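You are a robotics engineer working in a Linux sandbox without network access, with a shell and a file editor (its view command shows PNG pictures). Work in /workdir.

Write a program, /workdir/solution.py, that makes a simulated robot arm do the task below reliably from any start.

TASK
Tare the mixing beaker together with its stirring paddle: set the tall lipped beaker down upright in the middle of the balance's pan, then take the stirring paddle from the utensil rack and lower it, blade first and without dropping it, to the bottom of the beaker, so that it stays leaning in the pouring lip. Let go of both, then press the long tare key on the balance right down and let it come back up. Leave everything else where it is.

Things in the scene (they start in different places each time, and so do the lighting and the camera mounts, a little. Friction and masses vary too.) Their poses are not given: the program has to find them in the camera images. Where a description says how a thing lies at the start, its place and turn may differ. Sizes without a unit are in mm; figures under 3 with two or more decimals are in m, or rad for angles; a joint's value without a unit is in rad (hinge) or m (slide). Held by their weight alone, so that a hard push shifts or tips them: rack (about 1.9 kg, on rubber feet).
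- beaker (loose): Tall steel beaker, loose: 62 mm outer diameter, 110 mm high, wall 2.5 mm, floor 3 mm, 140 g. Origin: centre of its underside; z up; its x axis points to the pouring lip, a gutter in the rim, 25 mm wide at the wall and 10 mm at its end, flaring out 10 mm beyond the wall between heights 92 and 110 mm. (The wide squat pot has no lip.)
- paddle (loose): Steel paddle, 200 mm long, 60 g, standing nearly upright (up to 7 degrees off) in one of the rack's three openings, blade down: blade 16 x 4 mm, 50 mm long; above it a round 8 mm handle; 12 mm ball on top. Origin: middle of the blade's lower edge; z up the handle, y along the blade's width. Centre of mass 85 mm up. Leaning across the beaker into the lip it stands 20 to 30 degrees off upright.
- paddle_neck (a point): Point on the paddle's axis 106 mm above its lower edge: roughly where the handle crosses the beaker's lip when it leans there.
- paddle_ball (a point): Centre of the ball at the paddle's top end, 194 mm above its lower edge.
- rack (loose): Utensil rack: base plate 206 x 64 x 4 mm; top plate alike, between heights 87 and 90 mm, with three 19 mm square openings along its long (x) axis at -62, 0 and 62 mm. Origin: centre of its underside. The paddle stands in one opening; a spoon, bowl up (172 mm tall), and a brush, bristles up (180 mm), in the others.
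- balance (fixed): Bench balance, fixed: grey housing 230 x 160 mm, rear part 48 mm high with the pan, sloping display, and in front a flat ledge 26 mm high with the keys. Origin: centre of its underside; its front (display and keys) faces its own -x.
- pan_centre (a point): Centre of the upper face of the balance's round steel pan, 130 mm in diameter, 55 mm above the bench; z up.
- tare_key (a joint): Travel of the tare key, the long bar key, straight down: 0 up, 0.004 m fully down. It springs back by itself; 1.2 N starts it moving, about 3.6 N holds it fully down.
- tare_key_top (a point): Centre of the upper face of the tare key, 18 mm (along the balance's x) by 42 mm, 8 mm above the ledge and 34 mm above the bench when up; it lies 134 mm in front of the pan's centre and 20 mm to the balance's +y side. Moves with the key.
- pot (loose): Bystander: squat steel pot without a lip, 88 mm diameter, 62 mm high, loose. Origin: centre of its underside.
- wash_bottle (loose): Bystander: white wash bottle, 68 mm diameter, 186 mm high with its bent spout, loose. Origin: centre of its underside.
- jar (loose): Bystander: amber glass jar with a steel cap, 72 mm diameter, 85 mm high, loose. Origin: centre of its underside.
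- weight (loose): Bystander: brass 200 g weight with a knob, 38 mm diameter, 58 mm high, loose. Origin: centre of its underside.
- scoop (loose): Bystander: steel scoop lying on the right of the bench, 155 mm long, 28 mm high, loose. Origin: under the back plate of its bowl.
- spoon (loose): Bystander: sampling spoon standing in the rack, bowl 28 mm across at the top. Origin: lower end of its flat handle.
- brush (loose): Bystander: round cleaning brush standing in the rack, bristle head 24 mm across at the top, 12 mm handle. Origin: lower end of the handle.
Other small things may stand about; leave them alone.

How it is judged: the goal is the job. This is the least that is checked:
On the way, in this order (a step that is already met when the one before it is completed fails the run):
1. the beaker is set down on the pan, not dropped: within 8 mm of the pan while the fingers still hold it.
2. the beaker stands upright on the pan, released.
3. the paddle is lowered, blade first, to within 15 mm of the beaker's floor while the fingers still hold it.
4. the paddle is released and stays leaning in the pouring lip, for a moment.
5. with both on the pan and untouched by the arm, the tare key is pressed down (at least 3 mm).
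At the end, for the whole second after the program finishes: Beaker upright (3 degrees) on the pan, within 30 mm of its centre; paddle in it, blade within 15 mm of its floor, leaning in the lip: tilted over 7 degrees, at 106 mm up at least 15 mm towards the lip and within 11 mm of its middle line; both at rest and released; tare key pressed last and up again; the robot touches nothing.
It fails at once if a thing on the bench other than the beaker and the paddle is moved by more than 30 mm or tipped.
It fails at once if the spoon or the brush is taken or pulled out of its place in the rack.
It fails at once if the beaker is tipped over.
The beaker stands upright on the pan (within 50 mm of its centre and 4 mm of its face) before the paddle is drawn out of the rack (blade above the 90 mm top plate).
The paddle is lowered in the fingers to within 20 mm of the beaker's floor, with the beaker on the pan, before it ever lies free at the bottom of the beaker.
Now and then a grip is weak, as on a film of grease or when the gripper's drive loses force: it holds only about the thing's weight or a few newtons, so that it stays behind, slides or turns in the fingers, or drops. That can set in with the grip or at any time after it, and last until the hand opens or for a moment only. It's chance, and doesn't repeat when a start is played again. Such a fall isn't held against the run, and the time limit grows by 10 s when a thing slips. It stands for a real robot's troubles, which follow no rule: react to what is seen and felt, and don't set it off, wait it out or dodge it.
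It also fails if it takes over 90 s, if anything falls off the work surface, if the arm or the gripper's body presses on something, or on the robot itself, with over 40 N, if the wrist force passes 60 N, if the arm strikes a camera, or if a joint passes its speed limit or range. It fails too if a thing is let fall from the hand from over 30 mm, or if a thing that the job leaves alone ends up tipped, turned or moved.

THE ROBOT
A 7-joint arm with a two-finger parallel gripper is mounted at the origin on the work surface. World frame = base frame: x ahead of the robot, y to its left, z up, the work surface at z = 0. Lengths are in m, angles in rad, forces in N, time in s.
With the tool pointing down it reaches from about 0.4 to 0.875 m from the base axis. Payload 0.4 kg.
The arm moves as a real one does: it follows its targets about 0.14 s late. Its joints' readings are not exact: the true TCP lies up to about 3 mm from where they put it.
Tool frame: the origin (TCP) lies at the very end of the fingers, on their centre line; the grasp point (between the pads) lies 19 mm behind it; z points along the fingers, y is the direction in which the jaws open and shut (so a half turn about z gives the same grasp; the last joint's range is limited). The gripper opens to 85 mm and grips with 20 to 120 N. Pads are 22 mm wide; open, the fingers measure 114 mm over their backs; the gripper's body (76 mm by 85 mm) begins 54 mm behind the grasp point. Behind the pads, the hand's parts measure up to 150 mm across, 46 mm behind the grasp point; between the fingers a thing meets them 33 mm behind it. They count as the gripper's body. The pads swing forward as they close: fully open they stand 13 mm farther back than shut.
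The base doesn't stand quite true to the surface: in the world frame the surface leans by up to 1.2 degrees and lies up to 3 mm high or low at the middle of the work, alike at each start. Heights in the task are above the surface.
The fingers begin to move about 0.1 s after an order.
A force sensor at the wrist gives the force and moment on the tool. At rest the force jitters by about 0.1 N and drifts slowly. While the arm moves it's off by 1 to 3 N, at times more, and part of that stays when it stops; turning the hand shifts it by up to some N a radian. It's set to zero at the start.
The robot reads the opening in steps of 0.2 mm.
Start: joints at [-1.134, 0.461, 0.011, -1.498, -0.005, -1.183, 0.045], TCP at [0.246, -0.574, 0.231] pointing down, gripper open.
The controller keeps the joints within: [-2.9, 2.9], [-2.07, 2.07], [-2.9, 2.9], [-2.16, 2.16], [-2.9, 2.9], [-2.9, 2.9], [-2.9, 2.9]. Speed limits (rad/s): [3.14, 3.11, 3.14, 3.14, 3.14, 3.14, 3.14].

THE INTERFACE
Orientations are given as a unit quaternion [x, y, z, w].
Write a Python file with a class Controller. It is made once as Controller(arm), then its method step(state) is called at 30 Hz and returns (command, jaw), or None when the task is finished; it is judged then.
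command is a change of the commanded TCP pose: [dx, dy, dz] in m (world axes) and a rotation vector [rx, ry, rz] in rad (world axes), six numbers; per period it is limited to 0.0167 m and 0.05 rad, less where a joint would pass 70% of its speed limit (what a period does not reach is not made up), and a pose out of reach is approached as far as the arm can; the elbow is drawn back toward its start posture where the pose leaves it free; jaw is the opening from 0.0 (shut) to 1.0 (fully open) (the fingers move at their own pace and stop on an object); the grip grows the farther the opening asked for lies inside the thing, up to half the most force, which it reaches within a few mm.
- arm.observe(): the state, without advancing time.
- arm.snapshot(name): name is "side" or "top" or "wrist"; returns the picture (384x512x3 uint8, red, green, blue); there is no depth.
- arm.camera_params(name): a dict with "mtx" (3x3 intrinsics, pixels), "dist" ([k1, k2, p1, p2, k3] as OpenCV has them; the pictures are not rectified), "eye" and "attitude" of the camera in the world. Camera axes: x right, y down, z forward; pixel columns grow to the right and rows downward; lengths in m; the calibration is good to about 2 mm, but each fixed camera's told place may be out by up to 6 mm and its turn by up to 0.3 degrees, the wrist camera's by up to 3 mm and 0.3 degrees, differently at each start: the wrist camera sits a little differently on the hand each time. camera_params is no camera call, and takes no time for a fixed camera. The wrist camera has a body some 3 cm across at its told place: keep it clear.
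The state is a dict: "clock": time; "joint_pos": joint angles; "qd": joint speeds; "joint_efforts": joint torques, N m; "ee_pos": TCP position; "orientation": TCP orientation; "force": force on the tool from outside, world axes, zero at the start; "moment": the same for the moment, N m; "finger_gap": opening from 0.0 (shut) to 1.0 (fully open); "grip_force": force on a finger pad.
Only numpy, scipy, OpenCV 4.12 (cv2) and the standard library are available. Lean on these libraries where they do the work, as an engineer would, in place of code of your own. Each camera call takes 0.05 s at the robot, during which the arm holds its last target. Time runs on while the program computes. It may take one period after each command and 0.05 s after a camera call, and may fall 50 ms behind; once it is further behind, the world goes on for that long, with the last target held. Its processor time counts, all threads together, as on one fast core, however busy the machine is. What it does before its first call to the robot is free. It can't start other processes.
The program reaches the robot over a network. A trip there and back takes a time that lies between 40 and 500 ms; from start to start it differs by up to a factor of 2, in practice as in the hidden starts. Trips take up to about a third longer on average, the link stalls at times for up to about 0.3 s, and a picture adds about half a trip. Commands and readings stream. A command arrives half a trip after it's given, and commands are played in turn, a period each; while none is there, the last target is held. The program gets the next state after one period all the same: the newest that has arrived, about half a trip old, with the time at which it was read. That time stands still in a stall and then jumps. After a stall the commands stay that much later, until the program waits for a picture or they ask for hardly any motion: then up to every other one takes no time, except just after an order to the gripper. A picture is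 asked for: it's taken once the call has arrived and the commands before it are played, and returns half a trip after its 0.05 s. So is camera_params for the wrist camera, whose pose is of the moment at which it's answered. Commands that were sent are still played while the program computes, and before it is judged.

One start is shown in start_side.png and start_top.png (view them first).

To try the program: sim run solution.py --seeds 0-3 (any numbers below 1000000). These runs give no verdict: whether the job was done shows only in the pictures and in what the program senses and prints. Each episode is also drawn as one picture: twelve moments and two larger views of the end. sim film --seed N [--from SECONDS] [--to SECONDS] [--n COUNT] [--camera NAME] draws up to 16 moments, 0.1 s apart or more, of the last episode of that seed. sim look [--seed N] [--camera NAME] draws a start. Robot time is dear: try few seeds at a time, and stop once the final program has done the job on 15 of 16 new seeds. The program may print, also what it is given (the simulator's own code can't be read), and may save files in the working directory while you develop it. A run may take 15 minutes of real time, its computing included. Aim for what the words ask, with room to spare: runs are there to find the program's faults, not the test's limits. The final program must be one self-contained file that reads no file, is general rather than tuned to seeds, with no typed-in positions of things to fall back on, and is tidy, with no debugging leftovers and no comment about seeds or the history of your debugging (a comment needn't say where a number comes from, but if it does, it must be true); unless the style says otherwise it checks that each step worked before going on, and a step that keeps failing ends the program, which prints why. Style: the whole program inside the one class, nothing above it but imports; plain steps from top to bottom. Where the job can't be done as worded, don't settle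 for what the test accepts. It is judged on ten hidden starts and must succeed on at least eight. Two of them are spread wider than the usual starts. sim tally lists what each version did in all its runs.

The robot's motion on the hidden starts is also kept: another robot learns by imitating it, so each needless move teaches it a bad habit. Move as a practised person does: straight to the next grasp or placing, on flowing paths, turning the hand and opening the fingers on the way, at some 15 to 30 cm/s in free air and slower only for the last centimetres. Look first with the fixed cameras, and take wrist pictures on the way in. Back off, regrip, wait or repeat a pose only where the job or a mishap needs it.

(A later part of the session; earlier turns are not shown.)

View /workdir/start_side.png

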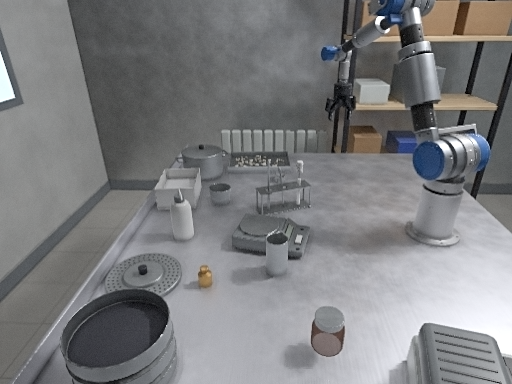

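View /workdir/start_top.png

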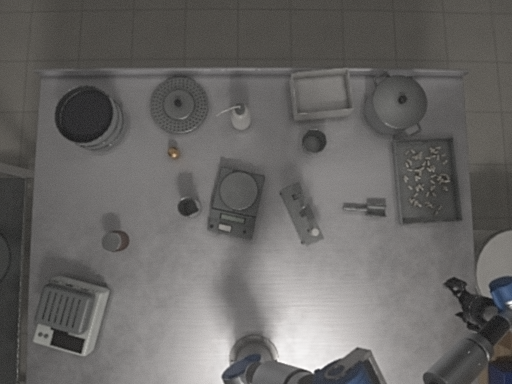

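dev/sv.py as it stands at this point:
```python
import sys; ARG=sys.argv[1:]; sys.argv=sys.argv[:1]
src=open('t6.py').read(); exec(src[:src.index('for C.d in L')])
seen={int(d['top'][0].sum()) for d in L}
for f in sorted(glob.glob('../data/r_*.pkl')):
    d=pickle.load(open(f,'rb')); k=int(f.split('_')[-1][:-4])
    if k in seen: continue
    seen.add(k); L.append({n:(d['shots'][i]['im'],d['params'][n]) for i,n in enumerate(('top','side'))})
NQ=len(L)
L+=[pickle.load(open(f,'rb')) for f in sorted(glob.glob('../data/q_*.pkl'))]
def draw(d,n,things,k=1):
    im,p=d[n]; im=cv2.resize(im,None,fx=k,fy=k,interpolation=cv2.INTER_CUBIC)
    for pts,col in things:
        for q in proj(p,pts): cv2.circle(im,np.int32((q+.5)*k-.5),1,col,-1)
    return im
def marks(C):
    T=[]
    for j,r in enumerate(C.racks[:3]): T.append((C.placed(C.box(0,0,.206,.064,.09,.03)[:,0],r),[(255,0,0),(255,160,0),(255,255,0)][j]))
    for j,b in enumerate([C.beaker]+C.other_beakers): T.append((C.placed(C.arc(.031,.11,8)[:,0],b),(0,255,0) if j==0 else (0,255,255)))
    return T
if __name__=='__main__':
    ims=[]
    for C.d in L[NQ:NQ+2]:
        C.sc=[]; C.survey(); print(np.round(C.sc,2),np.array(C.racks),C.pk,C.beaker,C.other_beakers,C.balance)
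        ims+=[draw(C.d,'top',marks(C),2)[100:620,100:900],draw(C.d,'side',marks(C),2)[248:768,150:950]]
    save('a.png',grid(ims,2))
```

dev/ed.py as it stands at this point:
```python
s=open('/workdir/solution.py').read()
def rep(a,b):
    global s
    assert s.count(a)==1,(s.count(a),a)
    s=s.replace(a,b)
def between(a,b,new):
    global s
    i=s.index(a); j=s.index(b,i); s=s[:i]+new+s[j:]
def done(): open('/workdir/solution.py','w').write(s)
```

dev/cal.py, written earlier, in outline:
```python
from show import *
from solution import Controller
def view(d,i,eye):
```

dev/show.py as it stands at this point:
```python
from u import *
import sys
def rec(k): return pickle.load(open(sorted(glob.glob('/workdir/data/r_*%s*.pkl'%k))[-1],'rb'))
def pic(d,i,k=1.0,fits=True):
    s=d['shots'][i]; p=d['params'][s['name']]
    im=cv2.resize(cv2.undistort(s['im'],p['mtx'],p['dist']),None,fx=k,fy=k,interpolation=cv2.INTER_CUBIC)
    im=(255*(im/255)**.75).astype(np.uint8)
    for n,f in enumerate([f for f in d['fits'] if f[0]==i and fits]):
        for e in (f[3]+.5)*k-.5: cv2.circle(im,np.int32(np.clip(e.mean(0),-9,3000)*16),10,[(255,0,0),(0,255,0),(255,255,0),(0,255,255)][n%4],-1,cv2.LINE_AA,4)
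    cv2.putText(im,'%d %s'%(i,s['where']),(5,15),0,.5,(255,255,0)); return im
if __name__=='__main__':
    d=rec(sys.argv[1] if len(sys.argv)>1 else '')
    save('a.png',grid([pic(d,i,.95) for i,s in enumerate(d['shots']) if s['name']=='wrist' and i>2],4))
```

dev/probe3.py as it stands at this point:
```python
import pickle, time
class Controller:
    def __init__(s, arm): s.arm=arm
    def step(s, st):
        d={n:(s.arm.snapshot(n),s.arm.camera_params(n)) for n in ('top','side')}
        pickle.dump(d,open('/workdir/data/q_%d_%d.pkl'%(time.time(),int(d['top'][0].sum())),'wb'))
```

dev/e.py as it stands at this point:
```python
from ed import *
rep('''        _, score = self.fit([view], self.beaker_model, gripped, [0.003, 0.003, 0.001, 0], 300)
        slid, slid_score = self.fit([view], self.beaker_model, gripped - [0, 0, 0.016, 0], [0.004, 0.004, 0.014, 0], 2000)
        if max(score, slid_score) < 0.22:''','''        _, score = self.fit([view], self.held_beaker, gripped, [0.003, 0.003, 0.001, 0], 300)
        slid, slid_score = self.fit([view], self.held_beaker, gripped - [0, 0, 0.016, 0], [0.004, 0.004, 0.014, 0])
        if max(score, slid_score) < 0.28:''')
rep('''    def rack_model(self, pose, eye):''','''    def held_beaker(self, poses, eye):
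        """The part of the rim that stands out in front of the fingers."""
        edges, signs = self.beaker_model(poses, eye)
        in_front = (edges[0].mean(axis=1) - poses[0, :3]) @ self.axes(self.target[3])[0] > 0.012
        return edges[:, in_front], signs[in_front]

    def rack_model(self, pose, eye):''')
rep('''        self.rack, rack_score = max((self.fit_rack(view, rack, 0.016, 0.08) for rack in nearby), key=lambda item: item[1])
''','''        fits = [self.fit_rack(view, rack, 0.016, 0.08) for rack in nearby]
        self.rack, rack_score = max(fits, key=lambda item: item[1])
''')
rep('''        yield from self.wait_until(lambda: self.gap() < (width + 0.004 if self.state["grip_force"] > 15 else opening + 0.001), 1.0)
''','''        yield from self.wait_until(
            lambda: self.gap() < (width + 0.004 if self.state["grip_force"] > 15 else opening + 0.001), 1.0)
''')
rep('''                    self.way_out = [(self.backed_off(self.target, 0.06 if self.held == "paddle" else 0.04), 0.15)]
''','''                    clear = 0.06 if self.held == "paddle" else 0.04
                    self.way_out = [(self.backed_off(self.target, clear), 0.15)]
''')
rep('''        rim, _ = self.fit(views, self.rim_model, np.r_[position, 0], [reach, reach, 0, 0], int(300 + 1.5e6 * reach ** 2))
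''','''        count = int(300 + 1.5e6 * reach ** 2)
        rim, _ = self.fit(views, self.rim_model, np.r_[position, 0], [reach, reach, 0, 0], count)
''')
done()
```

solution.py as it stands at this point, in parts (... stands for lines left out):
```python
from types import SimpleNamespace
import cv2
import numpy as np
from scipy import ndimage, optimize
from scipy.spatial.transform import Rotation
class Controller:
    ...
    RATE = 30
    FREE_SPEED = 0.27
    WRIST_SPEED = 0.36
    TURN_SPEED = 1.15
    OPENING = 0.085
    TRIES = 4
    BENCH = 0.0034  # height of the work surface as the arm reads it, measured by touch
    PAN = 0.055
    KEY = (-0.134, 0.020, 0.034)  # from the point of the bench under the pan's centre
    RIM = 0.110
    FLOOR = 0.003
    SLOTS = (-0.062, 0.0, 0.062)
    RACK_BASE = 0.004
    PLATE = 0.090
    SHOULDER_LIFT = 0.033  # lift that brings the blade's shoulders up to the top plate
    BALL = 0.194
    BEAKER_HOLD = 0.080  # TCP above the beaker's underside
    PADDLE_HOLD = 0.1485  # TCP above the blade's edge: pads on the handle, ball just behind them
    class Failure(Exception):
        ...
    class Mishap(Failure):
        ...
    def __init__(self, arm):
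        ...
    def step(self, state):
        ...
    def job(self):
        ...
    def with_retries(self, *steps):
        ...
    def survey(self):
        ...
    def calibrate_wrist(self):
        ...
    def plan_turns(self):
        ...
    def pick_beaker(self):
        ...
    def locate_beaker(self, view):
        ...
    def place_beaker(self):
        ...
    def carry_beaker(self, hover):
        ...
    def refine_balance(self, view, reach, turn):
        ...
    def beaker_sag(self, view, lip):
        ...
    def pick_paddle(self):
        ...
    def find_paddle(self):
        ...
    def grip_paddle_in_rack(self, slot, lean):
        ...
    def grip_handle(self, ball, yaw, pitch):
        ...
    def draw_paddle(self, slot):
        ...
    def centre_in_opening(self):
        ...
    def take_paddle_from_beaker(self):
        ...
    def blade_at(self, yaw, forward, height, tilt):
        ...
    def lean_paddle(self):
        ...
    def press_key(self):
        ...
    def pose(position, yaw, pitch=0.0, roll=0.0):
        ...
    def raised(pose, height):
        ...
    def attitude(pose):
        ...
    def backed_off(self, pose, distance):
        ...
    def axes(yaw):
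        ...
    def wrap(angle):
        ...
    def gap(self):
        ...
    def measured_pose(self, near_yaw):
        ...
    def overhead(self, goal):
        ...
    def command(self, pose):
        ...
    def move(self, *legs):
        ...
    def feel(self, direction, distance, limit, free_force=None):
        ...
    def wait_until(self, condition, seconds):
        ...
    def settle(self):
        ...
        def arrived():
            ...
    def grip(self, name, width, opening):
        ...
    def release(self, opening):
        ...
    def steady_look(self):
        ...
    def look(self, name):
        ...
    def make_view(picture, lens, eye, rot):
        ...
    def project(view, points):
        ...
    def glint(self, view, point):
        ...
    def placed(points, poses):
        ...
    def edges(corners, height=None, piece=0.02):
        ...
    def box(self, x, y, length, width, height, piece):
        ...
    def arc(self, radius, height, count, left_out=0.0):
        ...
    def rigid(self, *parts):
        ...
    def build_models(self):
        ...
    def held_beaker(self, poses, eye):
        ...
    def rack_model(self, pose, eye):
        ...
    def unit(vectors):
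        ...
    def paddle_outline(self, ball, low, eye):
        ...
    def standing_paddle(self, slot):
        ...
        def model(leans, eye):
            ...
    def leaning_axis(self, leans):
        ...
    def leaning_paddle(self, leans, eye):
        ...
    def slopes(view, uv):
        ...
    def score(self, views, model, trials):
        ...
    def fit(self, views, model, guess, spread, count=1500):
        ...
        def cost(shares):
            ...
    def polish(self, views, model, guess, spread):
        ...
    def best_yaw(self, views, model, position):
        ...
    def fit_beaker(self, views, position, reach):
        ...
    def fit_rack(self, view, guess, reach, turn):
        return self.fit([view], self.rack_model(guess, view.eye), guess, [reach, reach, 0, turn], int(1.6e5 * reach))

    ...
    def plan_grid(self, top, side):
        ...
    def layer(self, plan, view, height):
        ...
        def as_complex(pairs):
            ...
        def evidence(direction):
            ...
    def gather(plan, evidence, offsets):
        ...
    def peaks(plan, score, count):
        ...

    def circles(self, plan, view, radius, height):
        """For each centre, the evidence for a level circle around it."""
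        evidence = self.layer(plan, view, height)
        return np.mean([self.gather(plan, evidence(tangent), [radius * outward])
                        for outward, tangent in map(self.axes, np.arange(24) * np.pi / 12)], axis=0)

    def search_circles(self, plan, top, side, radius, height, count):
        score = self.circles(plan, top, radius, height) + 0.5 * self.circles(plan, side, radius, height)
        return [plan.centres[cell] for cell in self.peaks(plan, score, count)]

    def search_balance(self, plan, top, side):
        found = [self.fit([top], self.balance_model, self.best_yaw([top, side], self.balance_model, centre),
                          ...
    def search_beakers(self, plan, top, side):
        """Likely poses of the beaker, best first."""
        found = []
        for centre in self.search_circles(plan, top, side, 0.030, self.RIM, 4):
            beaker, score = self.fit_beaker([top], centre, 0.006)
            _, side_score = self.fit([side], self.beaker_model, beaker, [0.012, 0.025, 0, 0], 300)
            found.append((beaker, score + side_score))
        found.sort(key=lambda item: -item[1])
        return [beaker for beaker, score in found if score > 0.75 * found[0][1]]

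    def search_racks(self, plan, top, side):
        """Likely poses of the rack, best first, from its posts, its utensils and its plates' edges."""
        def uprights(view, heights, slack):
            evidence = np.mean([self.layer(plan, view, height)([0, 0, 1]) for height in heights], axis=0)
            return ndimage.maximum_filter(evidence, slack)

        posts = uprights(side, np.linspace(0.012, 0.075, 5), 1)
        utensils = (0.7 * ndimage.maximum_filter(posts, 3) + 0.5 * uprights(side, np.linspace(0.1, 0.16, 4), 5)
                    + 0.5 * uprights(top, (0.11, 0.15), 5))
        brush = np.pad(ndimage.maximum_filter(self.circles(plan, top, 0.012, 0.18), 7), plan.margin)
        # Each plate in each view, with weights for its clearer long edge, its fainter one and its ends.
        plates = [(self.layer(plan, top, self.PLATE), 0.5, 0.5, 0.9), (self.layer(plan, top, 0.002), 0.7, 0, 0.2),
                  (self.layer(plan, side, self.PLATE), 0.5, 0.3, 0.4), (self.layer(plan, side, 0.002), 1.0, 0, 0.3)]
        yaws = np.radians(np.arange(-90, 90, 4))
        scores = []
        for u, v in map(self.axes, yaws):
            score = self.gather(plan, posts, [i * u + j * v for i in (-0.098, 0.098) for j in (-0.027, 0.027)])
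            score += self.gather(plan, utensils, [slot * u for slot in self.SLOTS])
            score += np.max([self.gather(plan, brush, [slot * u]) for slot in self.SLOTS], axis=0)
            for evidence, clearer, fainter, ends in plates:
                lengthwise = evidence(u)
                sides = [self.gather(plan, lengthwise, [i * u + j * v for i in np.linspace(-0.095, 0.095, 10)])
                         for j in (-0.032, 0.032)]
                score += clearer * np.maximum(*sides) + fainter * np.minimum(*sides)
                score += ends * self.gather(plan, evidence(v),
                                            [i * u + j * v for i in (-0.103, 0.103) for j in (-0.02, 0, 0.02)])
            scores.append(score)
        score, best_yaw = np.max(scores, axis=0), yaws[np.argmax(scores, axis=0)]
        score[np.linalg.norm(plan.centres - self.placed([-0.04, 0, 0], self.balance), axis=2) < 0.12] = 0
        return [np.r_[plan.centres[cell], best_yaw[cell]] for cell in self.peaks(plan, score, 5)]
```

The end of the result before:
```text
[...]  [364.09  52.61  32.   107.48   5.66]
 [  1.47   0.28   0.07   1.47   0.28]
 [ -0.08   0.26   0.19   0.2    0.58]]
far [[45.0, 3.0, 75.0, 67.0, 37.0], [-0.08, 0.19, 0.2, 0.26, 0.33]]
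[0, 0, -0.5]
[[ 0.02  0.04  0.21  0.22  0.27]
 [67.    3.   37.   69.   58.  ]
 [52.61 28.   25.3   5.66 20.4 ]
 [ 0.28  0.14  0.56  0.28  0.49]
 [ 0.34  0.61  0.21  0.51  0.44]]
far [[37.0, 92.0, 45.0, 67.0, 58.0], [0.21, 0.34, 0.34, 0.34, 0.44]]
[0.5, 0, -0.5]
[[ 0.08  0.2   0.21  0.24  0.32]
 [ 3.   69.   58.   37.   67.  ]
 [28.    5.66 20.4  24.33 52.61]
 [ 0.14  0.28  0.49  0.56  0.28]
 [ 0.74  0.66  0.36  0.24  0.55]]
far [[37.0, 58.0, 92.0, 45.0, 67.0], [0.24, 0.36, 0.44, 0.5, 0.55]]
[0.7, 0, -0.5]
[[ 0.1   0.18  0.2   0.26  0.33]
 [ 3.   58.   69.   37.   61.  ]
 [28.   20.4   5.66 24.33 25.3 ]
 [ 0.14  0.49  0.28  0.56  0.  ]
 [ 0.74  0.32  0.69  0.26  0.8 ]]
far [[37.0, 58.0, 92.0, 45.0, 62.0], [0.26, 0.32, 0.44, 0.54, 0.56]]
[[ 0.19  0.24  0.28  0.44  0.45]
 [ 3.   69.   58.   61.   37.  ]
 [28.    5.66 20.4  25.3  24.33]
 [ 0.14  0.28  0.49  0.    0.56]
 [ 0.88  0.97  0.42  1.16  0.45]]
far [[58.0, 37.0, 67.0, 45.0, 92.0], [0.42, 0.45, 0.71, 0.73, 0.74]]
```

```bash
cd /workdir/dev; cat > t18.py <<'E'
from sv import *
G=pickle.load(open('G.pkl','rb')); I=[i for i in range(len(L)) if not(16<=i<=29 or i==44)]
s=C;B=[]
def walls(poses,eye):
    side=.031*s.unit(np.cross(poses[:,:3]-eye,[0,0,1]))[:,None,None]
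    line=poses[:,None,None,:3]+s.edges([(0,0,.005),(0,0,.095)],None,.012)
    return np.concatenate([line+side,line-side],1),0
for i in I:
    s.d=L[i]; top,side=s.look('top'),s.look('side'); plan=s.plan_grid(top,side); s.sc=[]
    bk=G[i][2][0] if i in(46,93) else G[i][1]
    def grey(view,pts): return cv2.remap(view.grey,s.project(view,pts)[None],None,cv2.INTER_LINEAR)[0]
    row=[]
    for c in s.search_circles(plan,top,side,.03,s.RIM,4):
        b,sc=s.fit_beaker([top],c,.006); _,ss=s.fit([side],s.beaker_model,b,[.012,.025,0,0],300)
        ins=np.median(grey(top,s.placed(s.arc(.02,s.RIM,16)[:,0],b)))
        i2=cv2.getRectSubPix(top.grey,(11,11),s.project(top,b[:3]+[0,0,s.RIM]).tolist()).mean()
        row.append((np.linalg.norm((b-bk)[:2])<.01,sc,ss,1-i2/np.median(top.grey),s.fit([side],walls,b,[.012,.012,0,0],100)[1]))
    B.append(np.array(row,float))
A=np.vstack(B); print('true',np.percentile(A[A[:,0]==1,1:],[0,5,50],axis=0),'false',np.percentile(A[A[:,0]==0,1:],[50,95,100],axis=0))
for w in([1,1,1,0],[1,1,0,1],[1,1,1,1],[1,0,1,1],[1,.5,1,0]): print(w,np.sort([(b[b[:,0]==1,1:]@w).max()-(b[b[:,0]==0,1:]@w).max() for b in B])[:8])
print('rank of true',np.bincount([b[:,0].argmax() for b in B]))
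E
python t18.py
```

```text
true [[0.561 0.199 0.002 0.341]
 [0.606 0.275 0.302 0.394]
 [0.691 0.551 0.544 0.593]] false [[ 0.378  0.205 -0.012  0.354]
 [ 0.581  0.416  0.235  0.621]
 [ 0.63   0.622  0.379  0.768]]
[1, 1, 1, 0] [0.156 0.47  0.514 0.531 0.562 0.595 0.639 0.655]
[1, 1, 0, 1] [0.028 0.157 0.164 0.196 0.229 0.274 0.317 0.319]
[1, 1, 1, 1] [0.468 0.496 0.539 0.634 0.763 0.773 0.799 0.808]
[1, 0, 1, 1] [0.342 0.426 0.488 0.502 0.513 0.523 0.537 0.541]
[1, 0.5, 1, 0] [0.298 0.389 0.407 0.49  0.528 0.532 0.541 0.551]
rank of true [79  1]
```

```bash
cd /workdir/dev; cat > e.py <<'E'
from ed import *
rep('''        """Likely poses of the beaker, best first."""''','''        """Likely poses of the beaker, best first, from its rim and the darkness inside it."""''')
rep('''            found.append((beaker, score + side_score))
''','''            inside = cv2.getRectSubPix(top.grey, (11, 11), self.project(top, beaker[:3] + [0, 0, self.RIM]).tolist())
            darkness = np.clip(1 - inside.mean() / np.median(top.grey), 0, 0.5)
            found.append((beaker, score + 0.7 * side_score + darkness))
''')
rep("if score > 0.75 * found[0][1]]","if score > 0.65 * found[0][1]]")
between('''        posts = uprights(side, np.linspace(0.012''','''        for u, v in map(self.axes, yaws):''','''        posts = uprights(side, np.linspace(0.012, 0.075, 5), 1)
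        utensils = (0.9 * ndimage.maximum_filter(posts, 3) + 0.7 * uprights(side, np.linspace(0.1, 0.16, 4), 5)
                    + 0.8 * uprights(top, (0.11, 0.15), 5))
        brush = (1.1 * np.pad(ndimage.maximum_filter(self.circles(plan, top, 0.012, 0.18), 7), plan.margin)
                 + 0.6 * self.white_uprights(plan, side))
        # Each plate in each view, with weights for its clearer long edge, its fainter one and its ends.
        plates = [(self.layer(plan, top, self.PLATE), 0.6, 0.4, 1.3), (self.layer(plan, top, 0.002), 0.9, 0, 0.6),
                  (self.layer(plan, side, self.PLATE), 0.6, 0.4, 0.8), (self.layer(plan, side, 0.002), 1.0, 0, 0.8)]
        taken = ((np.linalg.norm(plan.points - self.placed([-0.04, 0, 0], self.balance), axis=2) < 0.1)
                 | (np.linalg.norm(plan.points - self.beaker[:3], axis=2) < 0.05))
        yaws = np.radians(np.arange(-90, 90, 4))
        scores = []
''')
rep('''            score = self.gather(plan, posts, [i * u + j * v for i in (-0.098, 0.098) for j in (-0.027, 0.027)])
''','''            score = 1.2 * self.gather(plan, posts, [i * u + j * v for i in (-0.098, 0.098) for j in (-0.027, 0.027)])
''')
rep('''            scores.append(score)
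''','''            # Seen end-on by the side camera, a single upright thing would count for all of them.
            score -= 0.5 * (u @ self.unit((plan.centres.mean(axis=(0, 1)) - side.eye) * [1, 1, 0])) ** 2
            scores.append(score * (self.gather(plan, taken, [slot * u for slot in self.SLOTS]) == 0))
''')
rep('''        score[np.linalg.norm(plan.centres - self.placed([-0.04, 0, 0], self.balance), axis=2) < 0.12] = 0
''','')
rep('''    def search_circles(self''','''    def white_uprights(self, plan, view):
        """Over the grid, 0 to 1: the evidence for a slim white thing as tall as the brush."""
        white = ndimage.white_tophat(np.log(cv2.GaussianBlur(view.grey, (0, 0), 1) + 5), (1, 21))
        white = np.minimum(white / 0.4, 1)
        layers = [cv2.remap(white, self.project(view, plan.points + [0, 0, height]), None, cv2.INTER_LINEAR)
                  for height in (0.02, 0.04, 0.06, 0.1, 0.12, 0.14, 0.155, 0.17)]
        return ndimage.maximum_filter(np.mean(layers, axis=0), 3)

    def search_circles(self''')
done()
E
python e.py; cat > t19.py <<'E'
from sv import *
G=pickle.load(open('G.pkl','rb')); I=[i for i in range(len(L)) if not(16<=i<=29 or i==44)]; M=[]
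for i in I:
    C.d=L[i]; C.sc=[]; t=time.time(); C.survey()
    bk=G[i][2][0] if i in(46,93) else G[i][1]; rk=G[i][3][4 if i==45 else 0]
    eb,er=np.linalg.norm((C.beaker-bk)[:2]),np.linalg.norm((C.rack-rk)[:2]); M.append(C.pk[0]-C.pk[1])
    if eb>.003 or er>.006 or abs(C.rack[3]-rk[3])>.08 or M[-1]<.5: print(i,round(eb*1e3),round(er*1e3),round(C.rack[3]-rk[3],2),np.round(C.pk,2),len(C.other_beakers))
print(np.percentile(M,[0,10,50]),time.time()-t)
E
python t19.py
```

```text
9 0 8 0.07 [4.82 3.53 3.29 3.18 2.98] 0
61 0 0 0.07 [4.37 4.3  3.22 2.97 2.93] 0
67 0 0 0.0 [3.98 3.49 3.33 3.26 3.22] 0
72 0 4 0.0 [4.23 3.76 3.54 3.08 3.05] 0
77 0 9 0.0 [4.63 3.39 3.35 3.25 3.17] 0
79 0 4 -0.14 [4.43 3.6  3.13 3.11 3.1 ] 0
80 0 16 0.0 [4.9  3.25 3.24 3.07 3.07] 0
[0.067 0.876 1.394] 2.5441231727600098
```

```bash
cd /workdir/dev; cat > t20.py <<'E'
from cal import *
import time
rng=np.random.default_rng(0); T={}
for n,d in enumerate(D):
    ii=[i for i,s in enumerate(d['shots']) if s['where']=='pick_paddle']
    if not ii or n<7: continue
    i=ii[0]; F=[f for f in d['fits'] if f[0]==i and len(f[1])==4]
    if not F: continue
    f=max(F,key=lambda f:f[2]); v=view(d,i,d['mount'][0]); x=f[1]
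    out=[]
    for reach,turn,pe,te in((.016,.08,.008,.05),(.022,.15,.008,.05),(.016,.08,.017,.12),(.022,.15,.017,.12)):
        bad=0
        for k in range(6):
            a=rng.uniform(0,7); g=x+[pe*np.cos(a),pe*np.sin(a),0,te*rng.choice([-1,1])]
            t=time.time(); y,s=C.fit([v],C.rack_model(g,v.eye),g,[reach,reach,0,turn],2560 if reach<.02 else 6000); T[reach]=time.time()-t
            bad+=np.linalg.norm((y-x)[:2])>.002
        out.append(bad)
    print(n,round(f[2],2),out,end='; ')
print(T)
E
python t20.py; cat > t21.py <<'E'
from sv import *
G=pickle.load(open('G.pkl','rb'));ims=[]
for i in(61,79,80):
    C.d=L[i]; C.sc=[]; C.survey(); C.racks=C.racks[:2]+[G[i][3][0]]; print(np.array(C.racks))
    u=np.int32(proj(C.d['top'][1],C.rack[:3]+[0,0,.09])*5); ims.append(draw(C.d,'top',marks(C),5)[u[1]-230:u[1]+230,u[0]-200:u[0]+200])
save('a.png',grid(ims,3))
E
python t21.py
```

View /workdir/pics/a.png

```text
16 0.45 [0, 0, 0, 0]; 17 0.46 [0, 0, 2, 0]; 18 0.52 [0, 0, 0, 0]; 19 0.49 [0, 0, 0, 0]; 20 0.5 [0, 0, 0, 0]; 21 0.47 [0, 0, 2, 0]; 22 0.34 [0, 0, 6, 0]; 23 0.49 [0, 0, 2, 0]; 24 0.45 [0, 0, 0, 0]; 25 0.3 [6, 6, 6, 6]; 26 0.43 [0, 0, 0, 0]; 27 0.41 [0, 0, 2, 0]; 28 0.39 [0, 0, 4, 0]; 29 0.46 [0, 0, 0, 0]; 30 0.48 [0, 0, 0, 0]; 31 0.48 [0, 0, 2, 0]; 32 0.43 [0, 0, 0, 0]; {0.016: 0.126267671585083, 0.022: 0.219085693359375}
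[[ 0.44  -0.276  0.003 -0.105]
 [ 0.436 -0.296  0.003 -0.175]
 [ 0.44  -0.276  0.003 -0.175]]
[[ 0.48  -0.18   0.003  0.105]
 [ 0.48  -0.128  0.003 -0.035]
 [ 0.484 -0.18   0.003  0.244]]
[[ 0.408  0.252  0.003 -0.175]
 [ 0.472  0.248  0.003 -0.244]
 [ 0.408  0.268  0.003 -0.175]]
```

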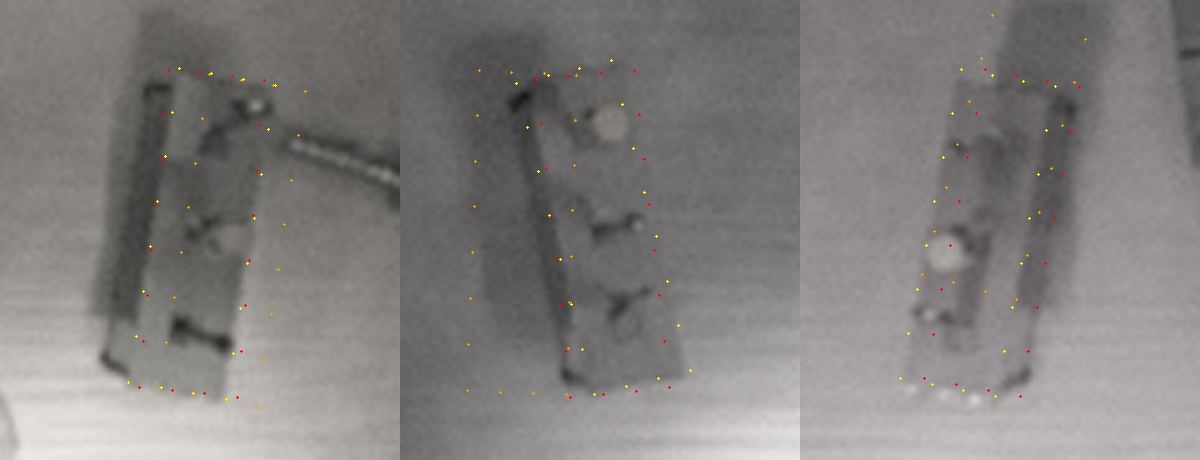

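```bash
cd /workdir/dev; cat > e.py <<'E'
from ed import *
rep("self.fit_rack(view, rack, 0.016, 0.08)","self.fit_rack(view, rack, 0.022, 0.15)")
rep('''        return self.fit([view], self.rack_model(guess, view.eye), guess, [reach, reach, 0, turn], int(1.6e5 * reach))''',
'''        count = int(500 + 1.1e7 * reach ** 2)
        return self.fit([view], self.rack_model(guess, view.eye), guess, [reach, reach, 0, turn], count)''')
done()
E
python e.py; cat > t22.py <<'E'
from cal import *
np.set_printoptions(precision=4)
d=D[25]; ii=[i for i,s in enumerate(d['shots']) if s['where']=='pick_paddle']; i=ii[0]
for f in d['fits']:
    if f[0] in ii: print(f[0],f[1],round(f[2],2),f[4])
f=max([f for f in d['fits'] if f[0]==i and len(f[1])==4],key=lambda f:f[2]); v=view(d,i,d['mount'][0])
y,s=C.fit_rack(v,f[4],.022,.15); print(y,s)
d['fits']=[f,(i,y,s,C.project(v,C.rack_model(y,v.eye)(y[None],v.eye)[0][0]))]
save('a.png',pic(d,i,2))
E
python t22.py
```

View /workdir/pics/a.png

```text
7 [ 0.4418 -0.3737  0.0034  0.4307] 0.3 [ 0.44   -0.36    0.0034  0.5236]
7 [ 0.005  -0.0013  0.0055] 0.33 [0. 0. 0.]
7 [ 0.0049 -0.0141  0.0049] 0.29 [0. 0. 0.]
7 [ 0.0004 -0.0017 -0.0003] 0.56 [0. 0. 0.]
8 [ 0.4403 -0.372   0.0034  0.4052] 0.23 [ 0.4418 -0.3737  0.0034  0.4307]
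[ 0.4405 -0.3714  0.0034  0.3812] 0.4084321851006303
```

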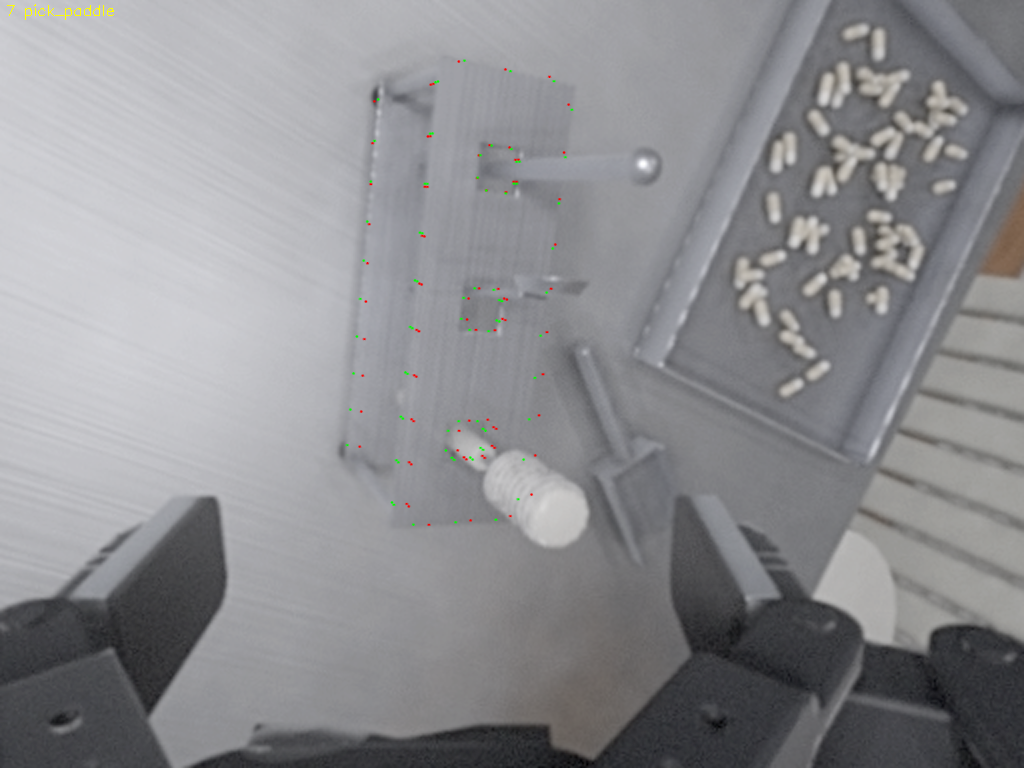

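```bash
cd /workdir; sed -i 's/self.fit_rack(view, rack, 0.022, 0.15)/self.fit_rack(view, rack, 0.022, 0.19)/' solution.py; cd dev; sed -i 's/for reach,turn,pe,te in((.*)):$/for reach,turn,pe,te in((.022,.19,.005,.03),(.022,.19,.017,.15)):/' t20.py; python t20.py; cd ..; awk 'length>120{print FNR": "length}' solution.py; sim run solution.py --seeds 304,308
```

```text
16 0.45 [0, 0]; 17 0.46 [0, 0]; 18 0.52 [0, 0]; 19 0.49 [0, 0]; 20 0.5 [0, 0]; 21 0.47 [0, 0]; 22 0.34 [0, 0]; 23 0.49 [0, 0]; 24 0.45 [0, 0]; 25 0.3 [6, 6]; 26 0.43 [0, 0]; 27 0.41 [0, 0]; 28 0.39 [0, 0]; 29 0.46 [0, 0]; 30 0.48 [0, 0]; 31 0.48 [0, 0]; 32 0.43 [0, 0]; {0.022: 0.2740302085876465}
seed 304: ran (30.69 s, 0.92 s of it while the program computed)
  peaks (forces smoothed over 0.04 s; joint_speed as a share of its limit): {'wrist_N': 15.66, 'joint_speed': 0.34}
  printed:
    Done: beaker and paddle are on the pan and the tare key was pressed.
seed 308: ran (30.53 s, 0.81 s of it while the program computed)
  peaks (forces smoothed over 0.04 s; joint_speed as a share of its limit): {'wrist_N': 21.36, 'joint_speed': 0.34}
  printed:
    Done: beaker and paddle are on the pan and the tare key was pressed.
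seed 304 drawn, picture: /workdir/pics/film_116_304.png
seed 308 drawn, picture: /workdir/pics/film_116_308.png
2 run
```

```bash
cd /workdir; sim run solution.py --seeds 500-507 | grep -v -e drawn -e printed
```

```text
seed 500: ran (29.05 s, 0.88 s of it while the program computed)
  peaks (forces smoothed over 0.04 s; joint_speed as a share of its limit): {'wrist_N': 20.6, 'joint_speed': 0.44}
    Done: beaker and paddle are on the pan and the tare key was pressed.
seed 501: ran (40.34 s, 0.71 s of it while the program computed)
  peaks (forces smoothed over 0.04 s; joint_speed as a share of its limit): {'wrist_N': 22.22, 'joint_speed': 0.35}
    Trying again: the paddle does not lean in the lip.
    Done: beaker and paddle are on the pan and the tare key was pressed.
seed 502: ran (32.27 s, 0.92 s of it while the program computed)
  peaks (forces smoothed over 0.04 s; joint_speed as a share of its limit): {'wrist_N': 13.82, 'joint_speed': 0.34}
    Done: beaker and paddle are on the pan and the tare key was pressed.
seed 503: ran (30.07 s, 0.97 s of it while the program computed)
  peaks (forces smoothed over 0.04 s; joint_speed as a share of its limit): {'wrist_N': 13.83, 'joint_speed': 0.42}
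    Done: beaker and paddle are on the pan and the tare key was pressed.
seed 504: ran (30.79 s, 1.02 s of it while the program computed)
  peaks (forces smoothed over 0.04 s; joint_speed as a share of its limit): {'wrist_N': 16.0, 'joint_speed': 0.48}
    Done: beaker and paddle are on the pan and the tare key was pressed.
seed 505: ran (33.43 s, 0.8 s of it while the program computed)
  peaks (forces smoothed over 0.04 s; joint_speed as a share of its limit): {'wrist_N': 20.28, 'joint_speed': 0.33}
    Done: beaker and paddle are on the pan and the tare key was pressed.
seed 506: ran (37.13 s, 1.88 s of it while the program computed)
  peaks (forces smoothed over 0.04 s; joint_speed as a share of its limit): {'wrist_N': 10.08, 'joint_speed': 0.69}
    Trying again: the fingers did not shut on the paddle.
    Trying again: the fingers did not shut on the paddle.
    Trying again: the fingers did not shut on the paddle.
    Giving up: the fingers did not shut on the paddle.
seed 507: ran (30.72 s, 1.1 s of it while the program computed)
  peaks (forces smoothed over 0.04 s; joint_speed as a share of its limit): {'wrist_N': 12.25, 'joint_speed': 0.32}
    Done: beaker and paddle are on the pan and the tare key was pressed.
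8 run
```

```bash
cd /workdir; python dev/mk.py; sim run dev/run.py --seeds 506; cd dev; python show.py; cd ..; sim run dev/run.py --seeds 501; ls -t pics | head -3
```

View /workdir/pics/a.png

```text
seed 506: ran (35.35 s, 1.79 s of it while the program computed)
  peaks (forces smoothed over 0.04 s; joint_speed as a share of its limit): {'wrist_N': 10.87, 'joint_speed': 0.67}
  printed:
    
    calibrate_wrist 0.78
    pick_beaker 0.59 0.63
    place_beaker 0.44 0.51 0.51 [feel 0.0 at -6.1] 0.45
    pick_paddle 0.37 0.37 0.33 0.26 0.38 0.48Trying again: the fingers did not shut on the paddle.
     0.35 0.41 0.30 0.41 0.41 0.44Trying again: the fingers did not shut on the paddle.
     0.33 0.32 0.32 0.41 0.41 0.40Trying again: the fingers did not shut on the paddle.
     0.37 0.37 0.35 0.36 0.38 0.43Giving up: the fingers did not shut on the paddle.
    beaker grip force 10/50 pct [65.1182 65.1941]; paddle grip force 10/50 pct None; saved /workdir/data/r_1799229511_101963.pkl
seed 506 drawn, picture: /workdir/pics/film_125_506.png
1 run
seed 501: ran (30.86 s, 0.94 s of it while the program computed)
  peaks (forces smoothed over 0.04 s; joint_speed as a share of its limit): {'wrist_N': 16.61, 'joint_speed': 0.34}
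  printed:
    
    calibrate_wrist 0.78
    pick_beaker 0.63 0.66
    place_beaker 0.40 0.50 0.42 [feel 0.0 at -6.6] 0.33
    pick_paddle 0.46 0.27 0.28 0.36 0.81 0.22 [feel None at 14.0]
    lean_paddle 0.61 0.66 [feel 0.0 at -5.5] 0.39 0.39 [feel 3.9 at -7.6]Done: beaker and paddle are on the pan and the tare key was pressed.
    beaker grip force 10/50 pct [65.1059 65.113 ]; paddle grip force 10/50 pct [58.3249 58.3387]; saved /workdir/data/r_1799229627_97889.pkl
seed 501 drawn, picture: /workdir/pics/film_126_501.png
1 run
film_126_501.png
a.png
film_125_506.png
```

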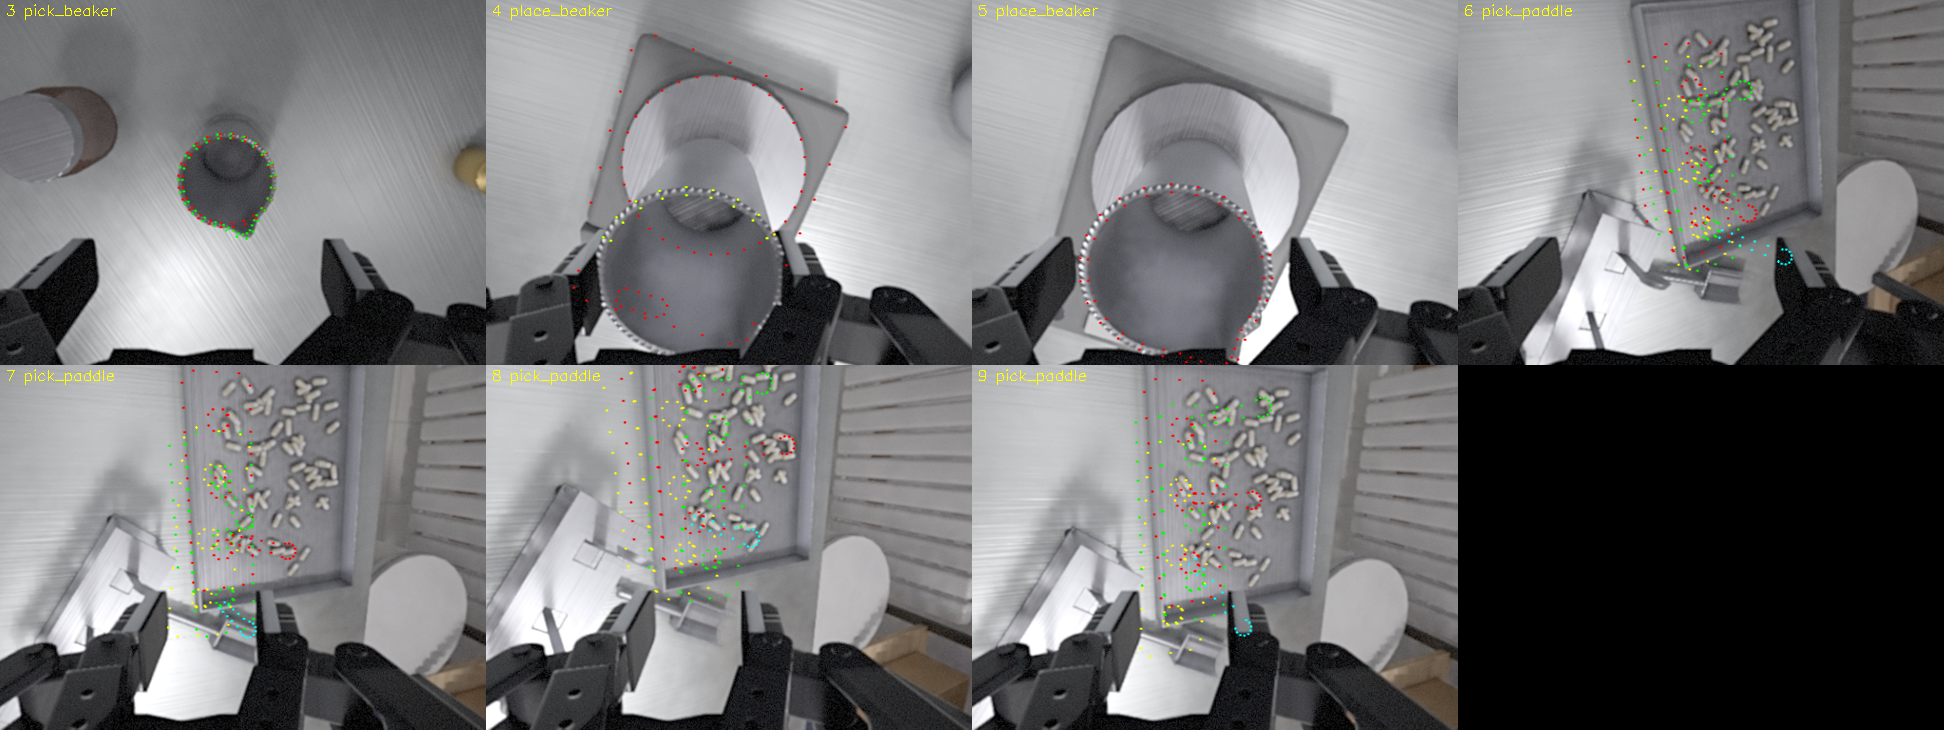

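```bash
cd /workdir/dev; cat > t23.py <<'E'
from sv import *
d=pickle.load(open('../data/r_1799229511_101963.pkl','rb')); C.d={n:(d['shots'][i]['im'],d['params'][n]) for i,n in enumerate(('top','side'))}
C.sc=[]; C.survey(); print(np.array(C.racks),C.pk)
save('a.png',grid([draw(C.d,'top',marks(C),3)[200:900,600:1500],draw(C.d,'side',marks(C),3)[250:950,400:1300]],2))
E
python t23.py; ls ../pics/*_501.png
```

View /workdir/pics/a.png

```text
[[ 0.64  -0.508  0.003 -0.105]
 [ 0.592 -0.552  0.003  0.035]
 [ 0.788  0.02   0.003  0.454]
 [ 0.48  -0.556  0.003 -0.175]
 [ 0.592 -0.496  0.003 -0.035]] [3.3113587, 3.1439679, 3.0539827, 2.9006057, 2.8811193]
../pics/film_124_501.png
../pics/film_126_501.png
```

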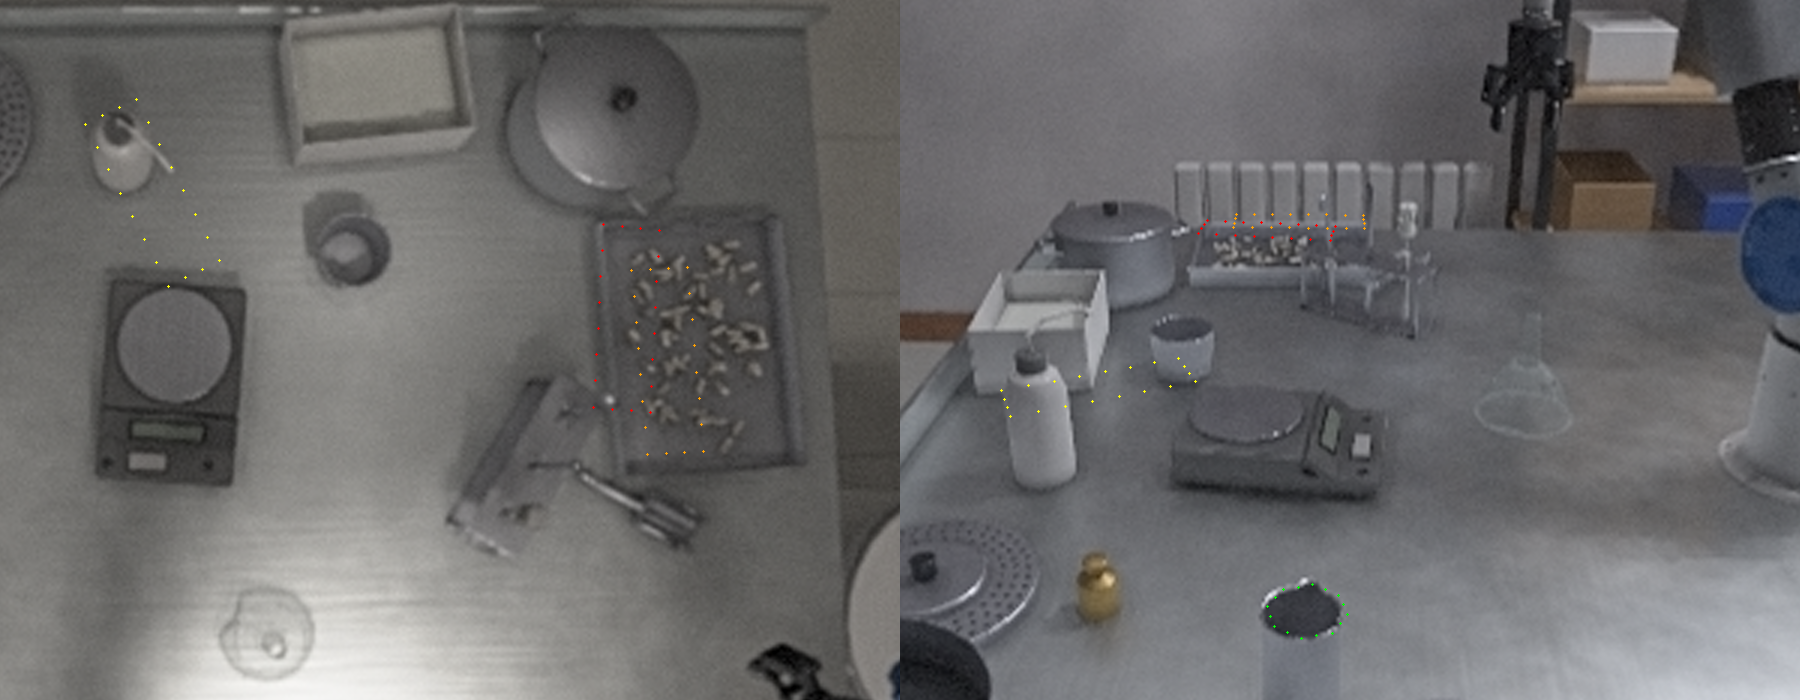

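```bash
cd /workdir; sim run dev/probe3.py --seeds 600-659 | tail -1; cd dev; python - <<'E'
from sv import *
# freeze a de-duplicated data set
S=[];seen=[]
for d in L:
    k=tuple(np.round(d['top'][1]['eye'],5))
    if k in seen: continue
    seen.append(k); S.append(d)
print(len(L),len(S)); G=[];ims=[]
for i,C.d in enumerate(S):
    C.sc=[]; C.survey(); G.append((C.balance,C.beaker,C.other_beakers,C.racks,C.pk))
    if C.pk[0]<4.3 or C.other_beakers or C.pk[0]-C.pk[1]<.6:
        im=draw(C.d,'top',marks(C),1)[100:300,90:430].copy(); cv2.putText(im,'%d %.1f %.1f'%(i,*C.pk[:2]),(3,14),0,.5,(255,255,0)); ims.append(im)
pickle.dump((S,G),open('SG.pkl','wb')); print(len(ims)); save('a.png',grid(ims,5))
A=np.array([g[3][0] for g in G]); print(np.sort(np.hypot(A[:,0],A[:,1]))[[0,1,-5,-4,-3,-2,-1]],np.sort(A[:,3])[[0,1,-2,-1]])
A=np.array([g[1] for g in G]); print(np.sort(np.hypot(A[:,0],A[:,1]))[[0,1,-5,-4,-3,-2,-1]])
E
```

View /workdir/pics/a.png

```text
60 run
157 142
36
[0.444 0.444 0.696 0.702 0.706 0.708 0.817] [-0.663 -0.663  0.663  0.663]
[0.439 0.441 0.7   0.704 0.712 0.714 0.715]
```

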